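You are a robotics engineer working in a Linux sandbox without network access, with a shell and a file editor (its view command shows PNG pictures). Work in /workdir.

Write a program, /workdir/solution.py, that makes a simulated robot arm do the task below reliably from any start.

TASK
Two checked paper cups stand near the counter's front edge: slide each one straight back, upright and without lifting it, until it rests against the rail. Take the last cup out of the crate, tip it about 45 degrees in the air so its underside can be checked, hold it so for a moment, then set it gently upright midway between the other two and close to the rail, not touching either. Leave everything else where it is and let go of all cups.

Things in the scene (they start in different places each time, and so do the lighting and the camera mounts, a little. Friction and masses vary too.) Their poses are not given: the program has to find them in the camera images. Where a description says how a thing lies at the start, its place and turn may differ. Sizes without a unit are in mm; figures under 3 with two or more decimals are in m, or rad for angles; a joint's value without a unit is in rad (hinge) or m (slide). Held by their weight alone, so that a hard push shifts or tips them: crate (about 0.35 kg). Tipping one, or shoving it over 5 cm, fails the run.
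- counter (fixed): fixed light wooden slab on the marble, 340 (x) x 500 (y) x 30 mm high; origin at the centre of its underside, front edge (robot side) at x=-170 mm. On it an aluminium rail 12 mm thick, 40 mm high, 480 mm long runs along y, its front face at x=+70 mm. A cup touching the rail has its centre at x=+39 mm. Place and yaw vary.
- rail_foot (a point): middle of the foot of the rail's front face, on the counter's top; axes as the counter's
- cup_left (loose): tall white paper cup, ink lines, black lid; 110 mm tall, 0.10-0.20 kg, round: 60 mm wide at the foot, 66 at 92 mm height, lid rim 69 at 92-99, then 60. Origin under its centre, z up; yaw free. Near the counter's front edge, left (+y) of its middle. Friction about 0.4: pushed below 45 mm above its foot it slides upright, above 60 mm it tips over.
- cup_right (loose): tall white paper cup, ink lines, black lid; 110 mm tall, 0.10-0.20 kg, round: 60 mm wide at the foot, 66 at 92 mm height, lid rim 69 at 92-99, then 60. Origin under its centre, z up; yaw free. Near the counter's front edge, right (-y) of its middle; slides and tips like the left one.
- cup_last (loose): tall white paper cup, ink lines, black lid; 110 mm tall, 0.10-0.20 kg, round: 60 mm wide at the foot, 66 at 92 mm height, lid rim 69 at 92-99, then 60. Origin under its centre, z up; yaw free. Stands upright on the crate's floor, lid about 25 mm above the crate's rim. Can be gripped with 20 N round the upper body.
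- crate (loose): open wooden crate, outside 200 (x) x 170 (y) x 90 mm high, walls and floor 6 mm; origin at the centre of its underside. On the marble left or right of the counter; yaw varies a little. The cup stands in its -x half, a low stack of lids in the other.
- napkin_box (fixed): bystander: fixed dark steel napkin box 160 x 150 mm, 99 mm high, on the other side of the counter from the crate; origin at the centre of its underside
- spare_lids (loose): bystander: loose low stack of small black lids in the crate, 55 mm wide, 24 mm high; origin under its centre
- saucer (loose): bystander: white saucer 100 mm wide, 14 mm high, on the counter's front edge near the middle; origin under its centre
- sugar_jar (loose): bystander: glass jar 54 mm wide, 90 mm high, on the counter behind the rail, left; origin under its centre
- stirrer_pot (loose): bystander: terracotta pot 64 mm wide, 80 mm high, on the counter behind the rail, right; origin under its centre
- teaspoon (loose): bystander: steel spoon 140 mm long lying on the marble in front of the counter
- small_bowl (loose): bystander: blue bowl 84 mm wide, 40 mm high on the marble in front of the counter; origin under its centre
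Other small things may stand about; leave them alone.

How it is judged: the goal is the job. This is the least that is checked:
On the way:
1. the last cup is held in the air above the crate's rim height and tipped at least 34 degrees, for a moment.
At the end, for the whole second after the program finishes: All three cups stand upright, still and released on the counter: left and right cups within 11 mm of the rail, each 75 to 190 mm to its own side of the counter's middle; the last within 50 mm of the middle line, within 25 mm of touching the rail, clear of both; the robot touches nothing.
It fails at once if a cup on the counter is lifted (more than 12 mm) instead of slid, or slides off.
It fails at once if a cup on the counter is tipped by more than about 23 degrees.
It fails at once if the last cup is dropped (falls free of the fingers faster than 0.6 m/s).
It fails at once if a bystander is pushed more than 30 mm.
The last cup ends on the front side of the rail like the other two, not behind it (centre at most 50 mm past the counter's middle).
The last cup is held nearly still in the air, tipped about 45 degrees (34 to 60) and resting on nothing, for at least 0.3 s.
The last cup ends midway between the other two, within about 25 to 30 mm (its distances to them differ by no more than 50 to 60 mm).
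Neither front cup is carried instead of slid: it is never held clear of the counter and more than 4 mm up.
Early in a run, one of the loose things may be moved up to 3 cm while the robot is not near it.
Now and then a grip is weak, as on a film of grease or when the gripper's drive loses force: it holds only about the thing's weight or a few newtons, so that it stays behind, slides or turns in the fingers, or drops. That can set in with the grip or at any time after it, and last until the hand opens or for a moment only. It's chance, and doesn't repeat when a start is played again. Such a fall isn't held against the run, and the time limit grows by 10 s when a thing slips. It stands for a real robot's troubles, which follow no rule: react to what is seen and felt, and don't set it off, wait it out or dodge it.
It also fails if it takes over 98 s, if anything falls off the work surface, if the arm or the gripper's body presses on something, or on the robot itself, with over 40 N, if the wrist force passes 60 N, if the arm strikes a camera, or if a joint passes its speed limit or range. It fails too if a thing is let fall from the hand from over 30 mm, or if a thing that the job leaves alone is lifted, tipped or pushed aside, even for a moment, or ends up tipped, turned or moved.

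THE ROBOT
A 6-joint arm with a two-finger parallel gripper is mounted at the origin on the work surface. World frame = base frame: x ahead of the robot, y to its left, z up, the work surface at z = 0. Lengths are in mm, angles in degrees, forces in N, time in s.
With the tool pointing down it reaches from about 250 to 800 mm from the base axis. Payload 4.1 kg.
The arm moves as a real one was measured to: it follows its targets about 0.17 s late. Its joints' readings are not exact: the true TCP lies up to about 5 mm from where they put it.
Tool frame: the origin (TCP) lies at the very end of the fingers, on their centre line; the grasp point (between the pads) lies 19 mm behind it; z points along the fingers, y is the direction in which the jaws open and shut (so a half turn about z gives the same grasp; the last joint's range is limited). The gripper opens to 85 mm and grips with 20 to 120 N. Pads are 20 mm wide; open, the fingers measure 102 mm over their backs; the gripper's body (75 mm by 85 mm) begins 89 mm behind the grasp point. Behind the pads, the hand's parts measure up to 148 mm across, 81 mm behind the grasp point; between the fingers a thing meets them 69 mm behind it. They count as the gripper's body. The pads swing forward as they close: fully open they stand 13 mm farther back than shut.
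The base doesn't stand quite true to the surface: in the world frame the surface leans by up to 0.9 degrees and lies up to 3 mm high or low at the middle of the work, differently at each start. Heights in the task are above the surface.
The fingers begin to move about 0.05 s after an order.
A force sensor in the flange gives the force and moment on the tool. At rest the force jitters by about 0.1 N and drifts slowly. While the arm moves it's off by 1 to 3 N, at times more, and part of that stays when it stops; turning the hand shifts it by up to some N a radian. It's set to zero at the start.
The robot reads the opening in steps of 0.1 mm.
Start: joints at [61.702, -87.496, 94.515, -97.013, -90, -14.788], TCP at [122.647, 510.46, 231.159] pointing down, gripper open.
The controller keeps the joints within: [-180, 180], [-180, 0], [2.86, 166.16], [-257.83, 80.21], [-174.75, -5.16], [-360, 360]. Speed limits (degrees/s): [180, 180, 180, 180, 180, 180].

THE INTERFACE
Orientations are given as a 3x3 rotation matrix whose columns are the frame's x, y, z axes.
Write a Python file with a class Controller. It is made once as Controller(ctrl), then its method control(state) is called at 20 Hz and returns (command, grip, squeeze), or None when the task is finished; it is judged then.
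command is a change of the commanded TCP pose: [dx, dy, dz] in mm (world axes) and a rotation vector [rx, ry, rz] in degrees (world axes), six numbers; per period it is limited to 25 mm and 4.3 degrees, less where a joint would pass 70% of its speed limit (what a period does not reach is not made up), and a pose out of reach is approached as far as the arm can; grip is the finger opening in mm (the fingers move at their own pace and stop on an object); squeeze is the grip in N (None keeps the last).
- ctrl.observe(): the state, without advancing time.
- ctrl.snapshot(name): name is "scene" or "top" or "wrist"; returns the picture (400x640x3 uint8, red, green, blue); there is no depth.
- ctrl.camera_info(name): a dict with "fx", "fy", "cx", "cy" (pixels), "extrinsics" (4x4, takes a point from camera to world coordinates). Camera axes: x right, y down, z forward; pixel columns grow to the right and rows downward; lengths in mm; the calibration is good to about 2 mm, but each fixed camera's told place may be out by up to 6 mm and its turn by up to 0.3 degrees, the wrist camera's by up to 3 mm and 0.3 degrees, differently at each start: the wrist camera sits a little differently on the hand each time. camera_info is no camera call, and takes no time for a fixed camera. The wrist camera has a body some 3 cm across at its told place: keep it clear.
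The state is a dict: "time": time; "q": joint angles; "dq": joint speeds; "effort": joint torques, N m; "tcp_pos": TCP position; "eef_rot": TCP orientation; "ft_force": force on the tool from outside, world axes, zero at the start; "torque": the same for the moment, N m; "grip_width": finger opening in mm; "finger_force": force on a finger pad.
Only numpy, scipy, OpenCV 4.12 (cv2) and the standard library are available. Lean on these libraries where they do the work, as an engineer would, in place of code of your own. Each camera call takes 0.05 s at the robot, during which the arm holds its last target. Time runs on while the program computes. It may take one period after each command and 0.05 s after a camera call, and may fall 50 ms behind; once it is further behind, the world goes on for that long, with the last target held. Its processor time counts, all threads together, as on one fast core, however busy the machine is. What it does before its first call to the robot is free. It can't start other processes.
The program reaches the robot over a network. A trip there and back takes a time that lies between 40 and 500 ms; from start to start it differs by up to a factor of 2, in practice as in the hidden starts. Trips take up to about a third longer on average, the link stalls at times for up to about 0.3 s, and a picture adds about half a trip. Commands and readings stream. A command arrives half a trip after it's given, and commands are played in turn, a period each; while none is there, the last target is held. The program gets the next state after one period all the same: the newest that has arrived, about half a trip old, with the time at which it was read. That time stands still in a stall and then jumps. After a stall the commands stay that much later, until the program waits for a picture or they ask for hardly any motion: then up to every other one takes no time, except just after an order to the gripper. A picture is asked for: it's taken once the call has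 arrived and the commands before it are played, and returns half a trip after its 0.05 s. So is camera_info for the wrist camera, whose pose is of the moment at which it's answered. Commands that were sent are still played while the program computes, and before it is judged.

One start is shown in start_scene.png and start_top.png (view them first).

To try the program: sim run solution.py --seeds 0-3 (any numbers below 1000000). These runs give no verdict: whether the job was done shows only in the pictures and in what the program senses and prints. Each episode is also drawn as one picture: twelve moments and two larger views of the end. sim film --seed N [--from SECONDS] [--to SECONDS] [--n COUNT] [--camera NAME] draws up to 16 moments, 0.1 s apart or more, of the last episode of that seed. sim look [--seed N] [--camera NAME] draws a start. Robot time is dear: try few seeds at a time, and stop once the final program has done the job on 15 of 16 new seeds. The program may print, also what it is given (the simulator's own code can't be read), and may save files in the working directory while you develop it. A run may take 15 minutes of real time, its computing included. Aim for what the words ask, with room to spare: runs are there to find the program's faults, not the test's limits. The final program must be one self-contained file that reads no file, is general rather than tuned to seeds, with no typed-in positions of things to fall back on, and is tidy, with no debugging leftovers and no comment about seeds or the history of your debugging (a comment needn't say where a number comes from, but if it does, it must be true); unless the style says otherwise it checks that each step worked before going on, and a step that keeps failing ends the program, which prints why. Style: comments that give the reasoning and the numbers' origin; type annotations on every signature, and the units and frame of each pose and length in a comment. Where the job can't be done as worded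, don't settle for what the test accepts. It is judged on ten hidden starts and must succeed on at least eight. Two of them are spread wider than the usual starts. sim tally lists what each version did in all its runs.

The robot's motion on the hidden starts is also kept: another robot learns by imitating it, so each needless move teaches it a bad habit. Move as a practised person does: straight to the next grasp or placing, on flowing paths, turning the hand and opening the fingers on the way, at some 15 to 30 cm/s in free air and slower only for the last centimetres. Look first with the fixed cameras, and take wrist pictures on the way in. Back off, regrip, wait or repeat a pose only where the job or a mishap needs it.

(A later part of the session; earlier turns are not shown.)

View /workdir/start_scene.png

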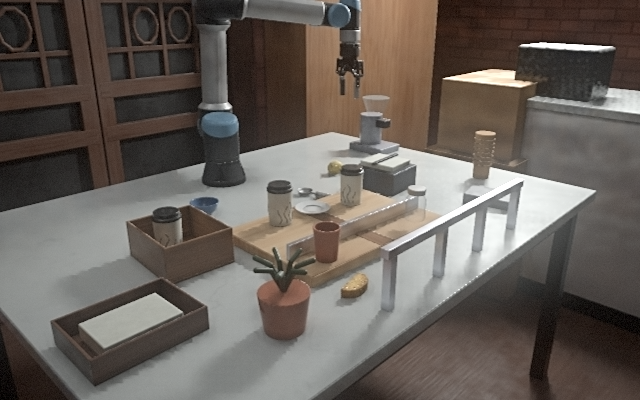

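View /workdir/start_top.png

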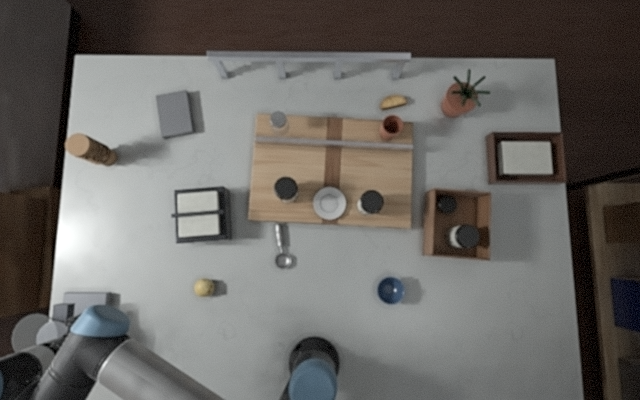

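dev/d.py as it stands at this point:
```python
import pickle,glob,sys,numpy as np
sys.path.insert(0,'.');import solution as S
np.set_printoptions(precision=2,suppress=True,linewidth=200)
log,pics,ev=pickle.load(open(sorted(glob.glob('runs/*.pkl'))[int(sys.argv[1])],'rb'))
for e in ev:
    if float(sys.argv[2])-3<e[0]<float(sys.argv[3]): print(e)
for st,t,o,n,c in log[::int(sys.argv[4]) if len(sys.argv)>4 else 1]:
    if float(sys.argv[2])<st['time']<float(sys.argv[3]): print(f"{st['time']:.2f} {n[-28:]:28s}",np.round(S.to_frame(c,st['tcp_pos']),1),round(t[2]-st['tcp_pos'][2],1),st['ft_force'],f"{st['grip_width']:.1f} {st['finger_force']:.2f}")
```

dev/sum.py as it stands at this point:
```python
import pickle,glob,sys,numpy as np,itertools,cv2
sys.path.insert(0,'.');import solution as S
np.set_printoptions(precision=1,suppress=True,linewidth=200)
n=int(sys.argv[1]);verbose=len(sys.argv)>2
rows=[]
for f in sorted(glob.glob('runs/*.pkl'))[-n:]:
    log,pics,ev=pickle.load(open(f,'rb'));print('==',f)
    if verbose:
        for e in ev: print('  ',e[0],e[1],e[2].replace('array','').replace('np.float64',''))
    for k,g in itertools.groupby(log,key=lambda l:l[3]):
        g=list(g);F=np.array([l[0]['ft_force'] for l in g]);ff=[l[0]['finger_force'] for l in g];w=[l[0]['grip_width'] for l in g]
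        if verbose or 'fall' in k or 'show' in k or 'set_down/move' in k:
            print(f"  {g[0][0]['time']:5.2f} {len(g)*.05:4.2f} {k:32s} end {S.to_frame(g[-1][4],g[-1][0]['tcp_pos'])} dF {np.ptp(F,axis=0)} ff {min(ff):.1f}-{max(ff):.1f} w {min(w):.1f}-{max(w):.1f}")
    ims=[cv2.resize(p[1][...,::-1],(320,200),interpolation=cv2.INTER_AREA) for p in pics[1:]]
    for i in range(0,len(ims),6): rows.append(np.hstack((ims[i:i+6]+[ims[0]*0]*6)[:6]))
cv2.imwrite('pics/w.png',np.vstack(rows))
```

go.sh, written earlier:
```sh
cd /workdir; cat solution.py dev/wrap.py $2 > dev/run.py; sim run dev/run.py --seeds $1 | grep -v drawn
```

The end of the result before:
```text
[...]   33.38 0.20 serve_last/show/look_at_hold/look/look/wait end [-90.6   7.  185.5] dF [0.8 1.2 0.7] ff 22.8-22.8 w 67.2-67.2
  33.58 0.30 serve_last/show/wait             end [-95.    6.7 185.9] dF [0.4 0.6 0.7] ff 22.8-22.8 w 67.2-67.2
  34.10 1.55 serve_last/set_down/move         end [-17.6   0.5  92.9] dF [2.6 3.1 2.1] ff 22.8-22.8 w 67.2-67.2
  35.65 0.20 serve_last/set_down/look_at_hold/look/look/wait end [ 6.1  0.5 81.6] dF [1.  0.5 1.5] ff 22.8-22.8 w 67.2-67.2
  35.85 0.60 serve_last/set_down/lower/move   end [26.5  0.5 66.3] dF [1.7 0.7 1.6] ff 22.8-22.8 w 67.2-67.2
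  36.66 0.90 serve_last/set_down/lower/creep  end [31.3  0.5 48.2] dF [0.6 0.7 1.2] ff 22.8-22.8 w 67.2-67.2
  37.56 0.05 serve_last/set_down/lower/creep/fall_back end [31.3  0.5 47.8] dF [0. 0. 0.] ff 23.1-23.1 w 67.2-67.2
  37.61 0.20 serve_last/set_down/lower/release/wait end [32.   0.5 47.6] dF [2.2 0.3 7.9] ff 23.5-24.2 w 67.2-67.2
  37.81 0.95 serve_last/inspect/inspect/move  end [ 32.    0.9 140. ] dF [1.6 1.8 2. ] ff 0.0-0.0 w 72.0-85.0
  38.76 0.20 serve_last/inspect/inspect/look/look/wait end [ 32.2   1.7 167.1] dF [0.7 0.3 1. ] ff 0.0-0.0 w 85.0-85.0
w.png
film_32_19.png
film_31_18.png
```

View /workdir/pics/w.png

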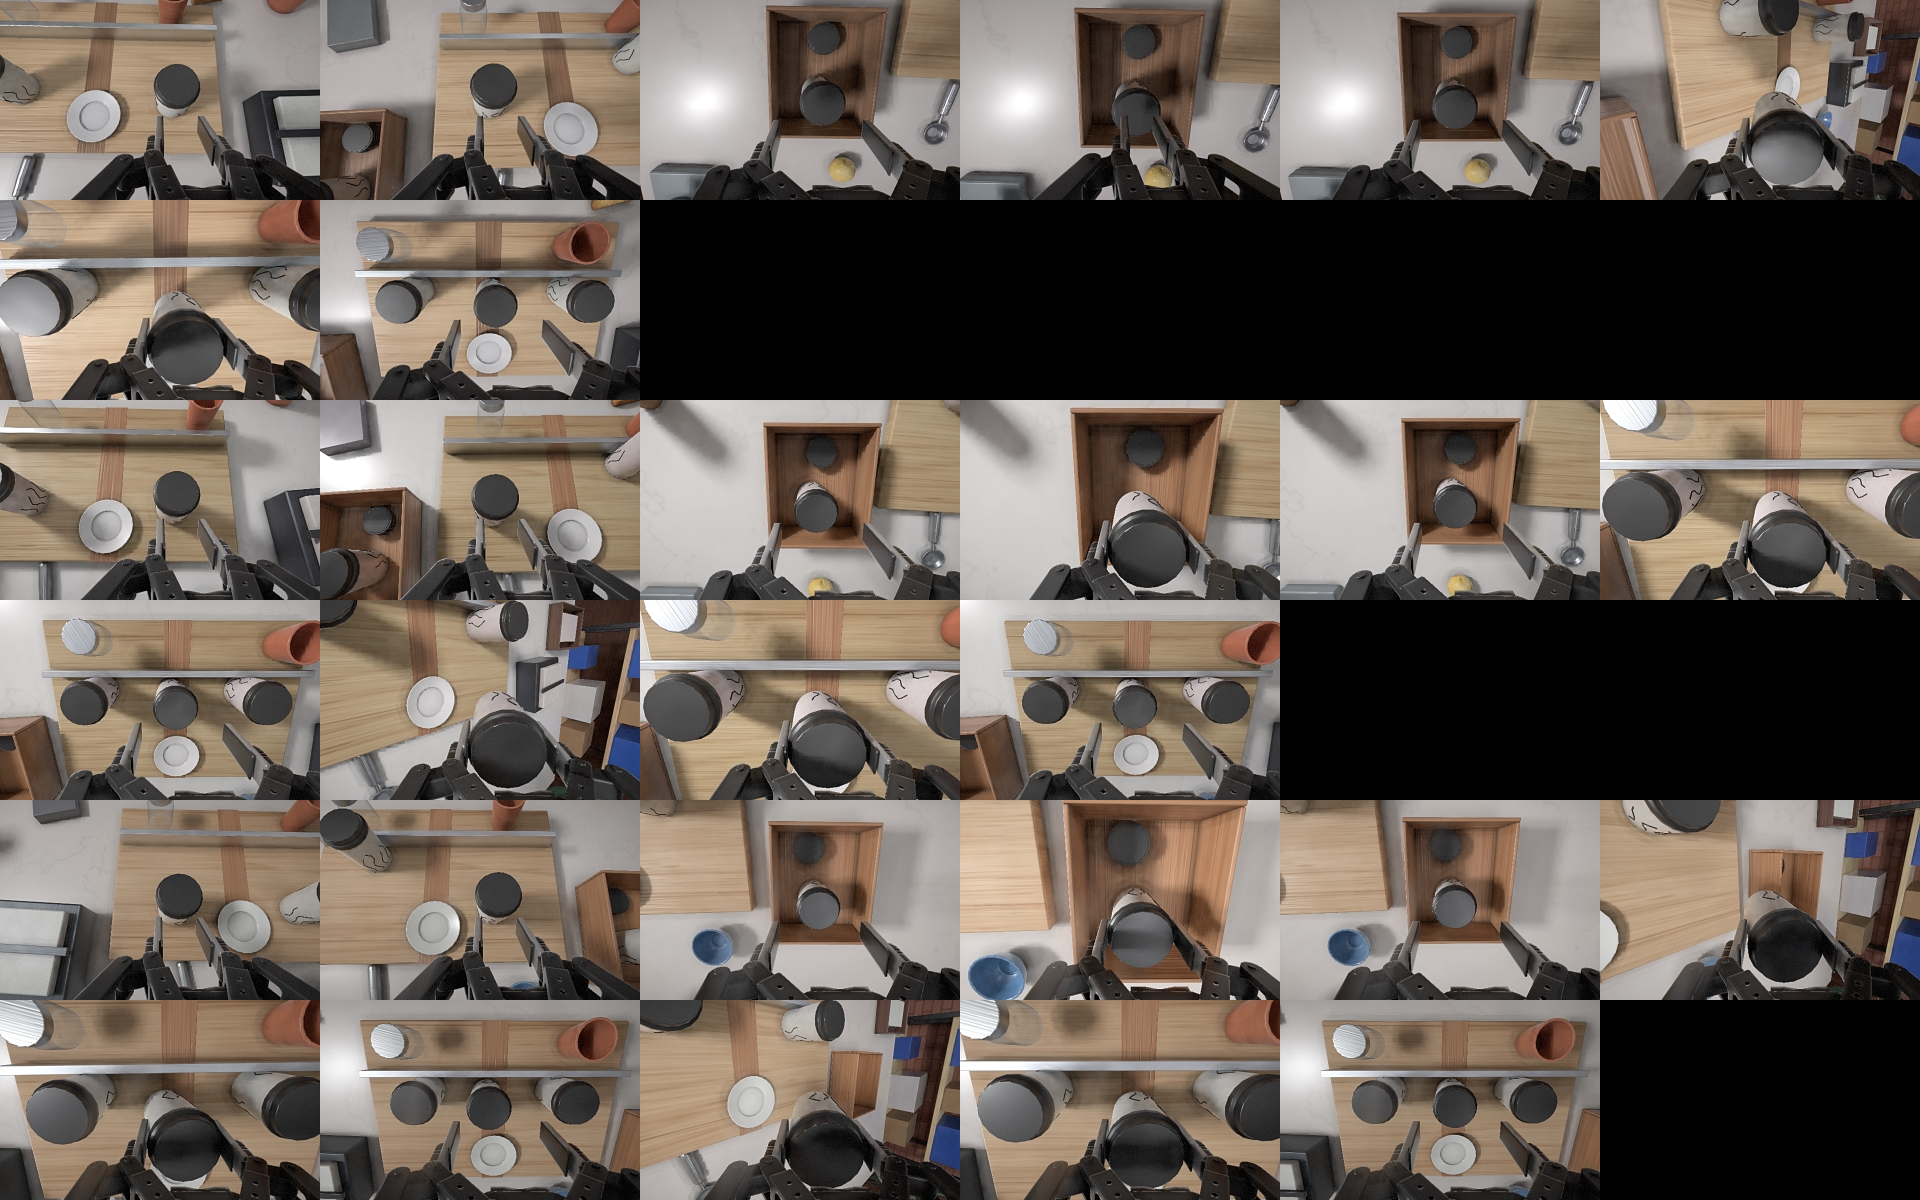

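```bash
cd /workdir; python3 dev/d.py -1 15.4 19 3 | cut -c1-120 | tail -42; sed -i 's/71\./85./; s/<9 else/<14 else/; s/<12:/<17:/' dev/fD.py; sh dev/go.sh 20-21 dev/fD.py; python3 dev/sum.py 2 >/dev/null; ls -t pics | head -3
```

```text
(13.53, 'fit_outline', '(array([ 354.4, -319.2,    1.9]), 0.87)')
(13.53, 'fit_outline', '(array([ 381.2, -330.7,   -5.7]), 0.47)')
(13.53, 'fit_outline', '(array([ 381.2, -330.7,   -5.7]), 0.47)')
(16.0, 'fit_outline', '(array([  2.8,  -3. , -59.8,  -0.7]), 0.2)')
(16.0, 'fit_outline', '(array([ -0.4,  -0. , -41.5,   0.8]), 0.22)')
(16.0, 'fit_outline', '(array([ -1.5,   0.2, -55. ,  -1.1]), 0.22)')
(16.0, 'fit_outline', '(array([  1.6,  -2. , -39.7,   0.2]), 0.29)')
(16.0, 'fit_outline', '(array([  2.9,  -2. , -37.9,   5.5]), 0.35)')
(16.0, 'fit_outline', '(array([ -0.6,  -1.6, -24.8,  -0.4]), 0.52)')
(16.0, 'find_hold', 'Hold(lid=array([ -0.6,  -1.6, -24.8]), lean=np.float64(-0.42962039947421377))')
15.55 serve_last/show/move         [-138.  -379.6   21.9] 7.2 [ 0.43 -0.36  7.67] 67.4 20.59
15.70 serve_last/show/move         [-138.2 -379.3   22.1] 29.4 [ 0.91 -1.83 -1.61] 67.3 18.72
15.85 /look_at_hold/look/look/wait [-138.3 -379.2   29.4] 22.1 [ 1.04 -0.61 -0.74] 67.9 2.35
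16.00 serve_last/show/lower/move   [-138.  -379.6   44.9] 7.5 [ 1.34 -1.11 -0.25] 67.9 1.86
16.45 serve_last/show/lower/move   [-138.2 -379.4   51.5] 10.8 [ 0.85 -1.88 -0.43] 67.9 2.59
16.60 serve_last/show/lower/move   [-138.3 -379.4   53.2] 8.1 [ 1.15 -0.94 -1.28] 67.9 2.59
16.75 serve_last/show/lower/move   [-138.  -380.3   60.1] -4.4 [ 0.86 -1.68 -0.13] 67.8 2.46
16.90 serve_last/show/lower/creep  [-137.8 -380.9   60.5] -4.9 [ 0.62 -1.31  0.37] 67.7 3.43
17.05 serve_last/show/lower/creep  [-137.9 -380.9   56.9] -1.9 [ 0.95 -1.68 -0.34] 67.9 2.17
17.20 serve_last/show/lower/creep  [-137.9 -380.9   55.9] -2.1 [ 1.43 -1.37 -0.05] 67.9 2.20
17.35 serve_last/show/lower/creep  [-137.8 -380.9   55.1] -2.5 [ 1.02 -1.35 -0.53] 67.9 2.51
17.50 serve_last/show/lower/creep  [-137.8 -380.9   54. ] -2.5 [ 0.62 -1.14 -0.1 ] 67.9 2.61
17.65 serve_last/show/lower/creep  [-137.8 -380.9   52.8] -2.5 [ 1.25 -1.38 -0.52] 67.9 2.66
17.80 serve_last/show/lower/creep  [-137.8 -380.9   51.7] -2.5 [ 0.92 -1.54  0.24] 67.9 2.71
17.95 serve_last/show/lower/creep  [-137.8 -380.9   50.5] -2.5 [ 0.82 -1.95 -0.01] 67.9 2.76
18.09 serve_last/show/lower/creep  [-137.8 -380.9   49.4] -2.5 [ 0.77 -1.37 -0.12] 67.9 2.80
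18.25 serve_last/show/lower/creep  [-137.8 -380.9   48.2] -2.5 [ 0.85 -1.89 -0.31] 67.9 2.86
18.40 serve_last/show/lower/creep  [-137.8 -380.9   47.1] -2.5 [ 1.01 -1.59  0.05] 67.9 2.89
18.55 serve_last/show/lower/creep  [-137.8 -380.9   46. ] -1.3 [ 0.74 -1.68  0.07] 67.9 2.58
18.70 last/show/lower/release/wait [-137.8 -380.9   45. ] -0.4 [ 1.04 -1.73  0.22] 67.9 2.62
18.85 last/show/lower/release/wait [-137.8 -380.9   44.7] -0.1 [ 0.92 -1.69  0.15] 67.9 2.59
seed 20: ran (44.93 s, 0.41 s of it while the program computed)
  peaks (forces smoothed over 0.04 s; joint_speed as a share of its limit): {'wrist_N': 10.21, 'joint_speed': 0.69}
  printed:
    The last cup slipped out of the fingers.
    The last cup has fallen near x = 556, y = 56.
    row [array([ 39.2, 137.5,   0.4]), array([28. , 12.2,  1.6]), array([  38.9, -115.1,    1.2])] []
    Done: three cups stand along the rail.
seed 21: ran (44.38 s, 0.4 s of it while the program computed)
  peaks (forces smoothed over 0.04 s; joint_speed as a share of its limit): {'wrist_N': 9.11, 'joint_speed': 0.69}
  printed:
    The last cup slipped out of the fingers.
    The last cup has fallen near x = 604, y = 60.
    row [array([ 39.3, 141.9,  -3.1]), array([28.7, 13.4, -0.8]), array([  39.6, -115.9,   -1.2])] []
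    Done: three cups stand along the rail.
2 run
w.png
film_34_21.png
film_34_20.png
```

View /workdir/pics/w.png

```bash
cd /workdir; sim film --seed 20 --from 17 --to 44 --n 16; python3 dev/sum.py 2 v | grep -E "==|serve|find_" | cut -c1-150 | grep -v "look/wait"; sim tally | tail -3
```

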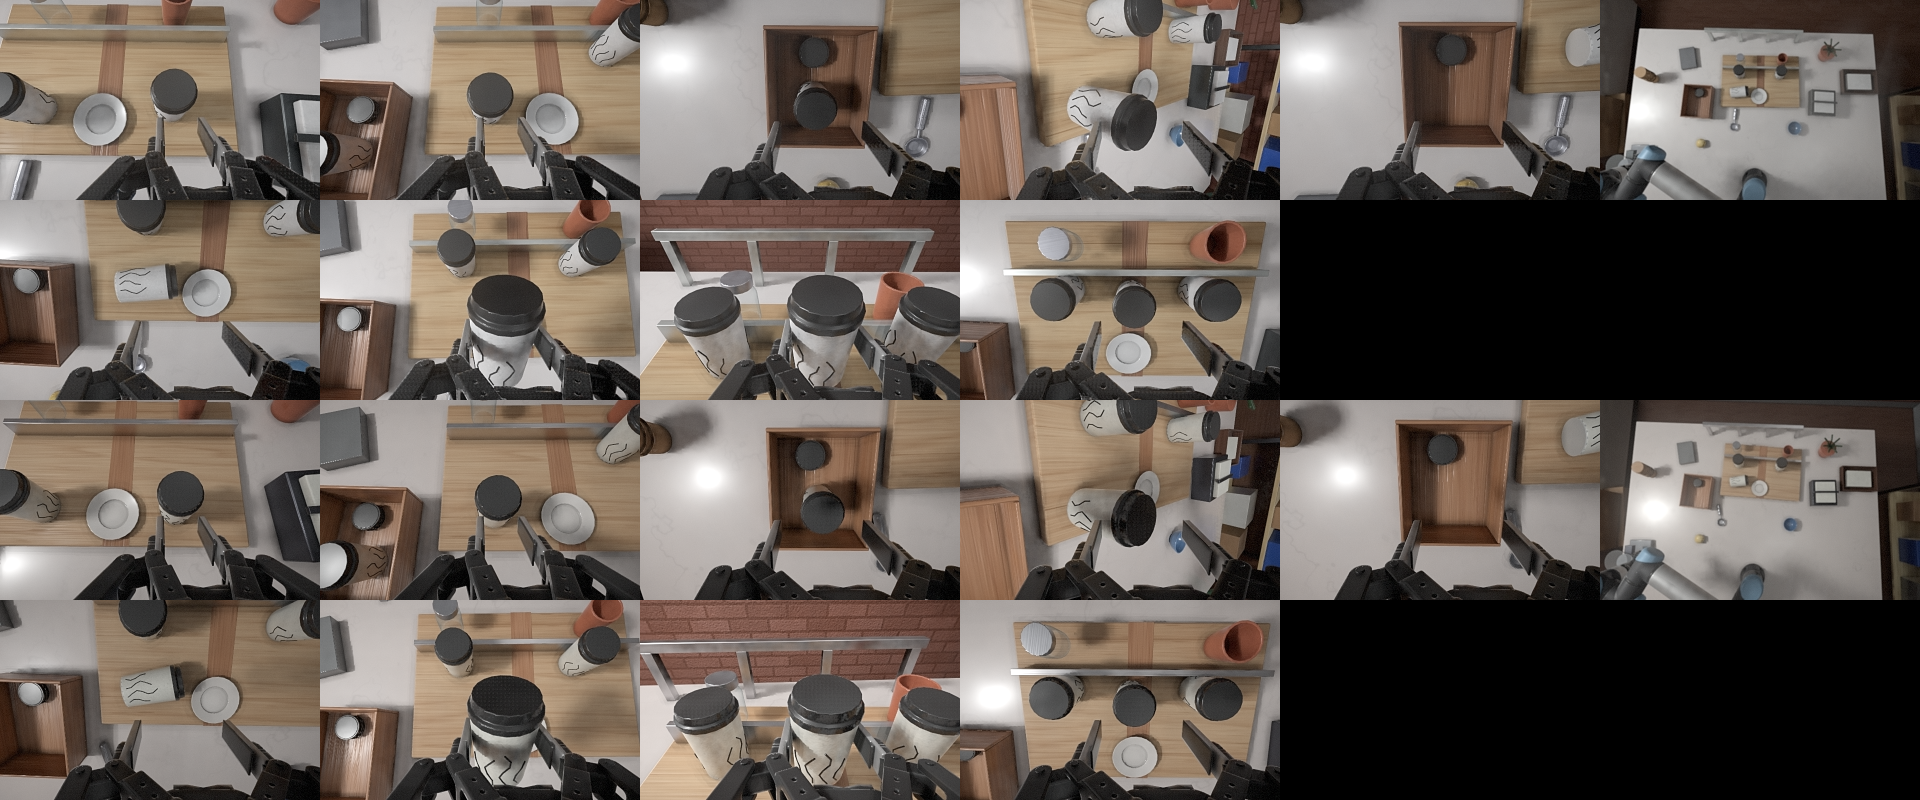

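```text
picture: /workdir/pics/part_0_20.png
== runs/r1799218736.02.pkl
   18.78 find_hold None
   27.52 find_lying_cup ([537.7,  59.4,  64. , -82.4])
   35.2 find_hold Hold(lid=([ 38.9,   0.1, -36.3]), lean=(67.32937861952982))
   37.46 find_hold Hold(lid=([ 38.8,   0.1, -36.2]), lean=(67.3788565875051))
  12.35 2.05 serve_last/pick/move             end [-150.4  368.9  146.2] dF [14.7  3.4  8.2] ff 0.0-4.1 w 38.0-85.0
  14.55 1.15 serve_last/pick/grip/move        end [-165.8  392.6   41.8] dF [2.6 1.7 1.7] ff 0.0-0.0 w 85.0-85.0
  15.88 0.55 serve_last/pick/grip/wait        end [-165.9  392.5   17.9] dF [ 3.4  2.4 17.3] ff 0.0-14.6 w 68.0-85.0
  16.43 2.20 serve_last/show/move             end [-103.6  223.7  150.9] dF [ 3.3  4.3 11. ] ff 20.9-22.8 w 67.5-67.7
  18.78 0.80 serve_last/set_down/move         end [-85.  145.2 139.1] dF [2.1 2.5 4.4] ff 0.0-23.0 w 60.4-75.4
  19.85 0.40 serve_last/release/wait          end [-76.2  98.2 129.7] dF [2.6 2.3 1.3] ff 0.0-0.0 w 36.5-66.3
  20.25 1.65 serve_last/pick/move             end [-156.7  363.5  141.5] dF [2.9 2.8 3.3] ff 0.0-0.0 w 73.8-85.0
  22.05 2.10 serve_last/pick_fallen/move      end [-464.   533.3  197.7] dF [9.4 5.3 2.4] ff 0.0-0.0 w 85.0-85.0
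  24.31 0.15 serve_last/pick_fallen/wait      end [-478.5  540.   200.4] dF [0.  0.8 0.7] ff 0.0-0.0 w 85.0-85.0
  24.46 2.75 serve_last/pick_fallen/move      end [-118.5  107.8  181.1] dF [10.2  6.7  3.3] ff 0.0-0.0 w 85.0-85.0
  27.52 2.05 serve_last/pick_fallen/grip/move end [-81.4 132.1 179.9] dF [ 4.1 11.6  3.8] ff 0.0-0.0 w 85.0-85.0
  29.85 0.35 serve_last/pick_fallen/grip/wait end [-79.7 136.4 180. ] dF [1.5 0.4 0.7] ff 0.0-0.0 w 85.0-85.0
  30.20 1.35 serve_last/pick_fallen/grip/move end [-79.4 136.5  36.1] dF [1.8 1.9 1.6] ff 0.0-0.0 w 85.0-85.0
  31.55 0.55 serve_last/pick_fallen/grip/wait end [-79.6 136.6  12.1] dF [0.8 0.7 1.1] ff 0.0-0.0 w 67.9-85.0
  32.10 2.95 serve_last/show/move             end [-93.8  78.8 194.5] dF [ 6.5 10.6 10.6] ff 20.2-22.1 w 62.0-62.2
  35.20 0.30 serve_last/show/wait             end [-95.1  73.6 194.6] dF [0.6 1.2 0.4] ff 22.1-22.1 w 62.0-62.0
  35.66 1.60 serve_last/set_down/move         end [ 5.  11.7 96.1] dF [6.4 2.4 3.4] ff 22.1-22.1 w 62.0-62.0
  37.46 0.60 serve_last/set_down/lower/move   end [45.8 11.9 70.2] dF [1.7 1.3 1.6] ff 22.1-22.2 w 62.0-62.0
  38.22 2.30 serve_last/set_down/lower/creep  end [49.5 11.9 51.7] dF [1.5 1.6 3.5] ff 22.1-22.3 w 62.0-62.0
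  40.52 0.05 serve_last/set_down/lower/creep/fall_back end [49.5 11.9 51.7] dF [0. 0. 0.] ff 22.3-22.3 w 62.0-62.0
  40.57 0.20 serve_last/set_down/lower/release/wait end [49.2 12.2 51.6] dF [1.  0.8 3. ] ff 0.0-22.3 w 62.0-64.5
  40.77 2.30 serve_last/inspect/inspect/move  end [ 25.5  11.3 173.3] dF [8.2 2.  4. ] ff 0.0-0.0 w 71.7-85.0
== runs/r1799218742.10.pkl
   19.39 find_hold None
   28.4 find_lying_cup ([583.4,  54. ,  63. , -81.5])
   35.89 find_hold Hold(lid=([ 38.4,   0. , -36.2]), lean=(67.67876536935162))
   38.11 find_hold Hold(lid=([ 38.9,   0.3, -33.1]), lean=(67.45019724249825))
  12.97 2.05 serve_last/pick/move             end [-162.9  364.1  147. ] dF [11.6  3.5  4.5] ff 0.0-4.0 w 38.0-85.0
  15.18 1.15 serve_last/pick/grip/move        end [-186.1  377.3   45.3] dF [2.6 2.  2.7] ff 0.0-0.0 w 85.0-85.0
  16.48 0.55 serve_last/pick/grip/wait        end [-186.2  377.2   21.4] dF [ 1.3  1.1 11.6] ff 0.0-9.0 w 67.9-85.0
  17.03 2.20 serve_last/show/move             end [-106.4  217.   151.8] dF [3.2 3.9 9.6] ff 21.7-23.0 w 67.3-67.4
  19.39 0.80 serve_last/set_down/move         end [-84.5 139.  139.2] dF [1.6 2.3 2. ] ff 0.0-23.0 w 60.4-76.6
  20.46 0.40 serve_last/release/wait          end [-75.4  92.5 129.2] dF [1.2 2.5 2.1] ff 0.0-0.0 w 36.5-66.3
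  20.87 1.65 serve_last/pick/move             end [-175.   349.3  144.7] dF [2.5 3.4 2.1] ff 0.0-0.0 w 73.8-85.0
  22.66 2.20 serve_last/pick_fallen/move      end [-523.1  510.7  198.9] dF [2.5 3.8 3. ] ff 0.0-0.0 w 85.0-85.0
  25.09 0.15 serve_last/pick_fallen/wait      end [-539.8  517.1  201.5] dF [0.4 0.1 0.6] ff 0.0-0.0 w 85.0-85.0
  25.23 2.85 serve_last/pick_fallen/move      end [-111.5  112.   181.1] dF [3.4 5.4 3.1] ff 0.0-0.0 w 85.0-85.0
  28.40 1.95 serve_last/pick_fallen/grip/move end [-76.5 128.3 179.9] dF [3.3 2.  1.8] ff 0.0-0.0 w 85.0-85.0
  30.64 0.35 serve_last/pick_fallen/grip/wait end [-75.2 131.8 180. ] dF [0.9 1.  0.5] ff 0.0-0.0 w 85.0-85.0
  30.98 1.35 serve_last/pick_fallen/grip/move end [-74.9 132.   36.1] dF [2.1 2.1 2.1] ff 0.0-0.0 w 85.0-85.0
  32.33 0.55 serve_last/pick_fallen/grip/wait end [-75.1 132.   12.1] dF [4.6 2.8 1.4] ff 0.0-1.0 w 67.9-85.0
  32.88 2.85 serve_last/show/move             end [-93.1  78.  194.4] dF [ 6.6  4.4 14.8] ff 20.9-22.3 w 62.1-62.4
  35.89 0.30 serve_last/show/wait             end [-95.1  72.5 194.5] dF [0.6 1.2 0.3] ff 22.3-22.3 w 62.1-62.1
  36.35 1.60 serve_last/set_down/move         end [ 6.1 13.4 95.4] dF [2.7 2.9 2.9] ff 22.1-24.0 w 61.9-62.1
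  38.11 0.55 serve_last/set_down/lower/move   end [43.3 13.7 71.3] dF [1.1 0.9 1.4] ff 23.9-23.9 w 61.9-61.9
  38.83 1.20 serve_last/set_down/lower/creep  end [47.2 13.8 51.5] dF [1.  1.  2.4] ff 23.9-23.9 w 61.9-61.9
  40.02 0.05 serve_last/set_down/lower/creep/fall_back end [47.3 13.8 51.4] dF [0. 0. 0.] ff 23.9-23.9 w 61.9-61.9
  40.08 0.20 serve_last/set_down/lower/release/wait end [47.4 13.9 51.2] dF [2.3 0.6 5.4] ff 2.5-23.8 w 61.9-63.3
  40.27 2.30 serve_last/inspect/inspect/move  end [ 28.6  13.  173.1] dF [3.3 3.  3.8] ff 0.0-0.0 w 70.4-85.0
version 9, dev/run.py: 1 runs, on seeds 19; peak wrist force 16 N, highest fall 0 mm, largest shift of a thing to be left alone 0 mm
version 10, dev/run.py: 2 runs, on seeds 20-21; peak wrist force 10 N, highest fall 57 mm, largest shift of a thing to be left alone 0 mm
The program as it stands hasn't run.
```

View /workdir/pics/part_0_20.png

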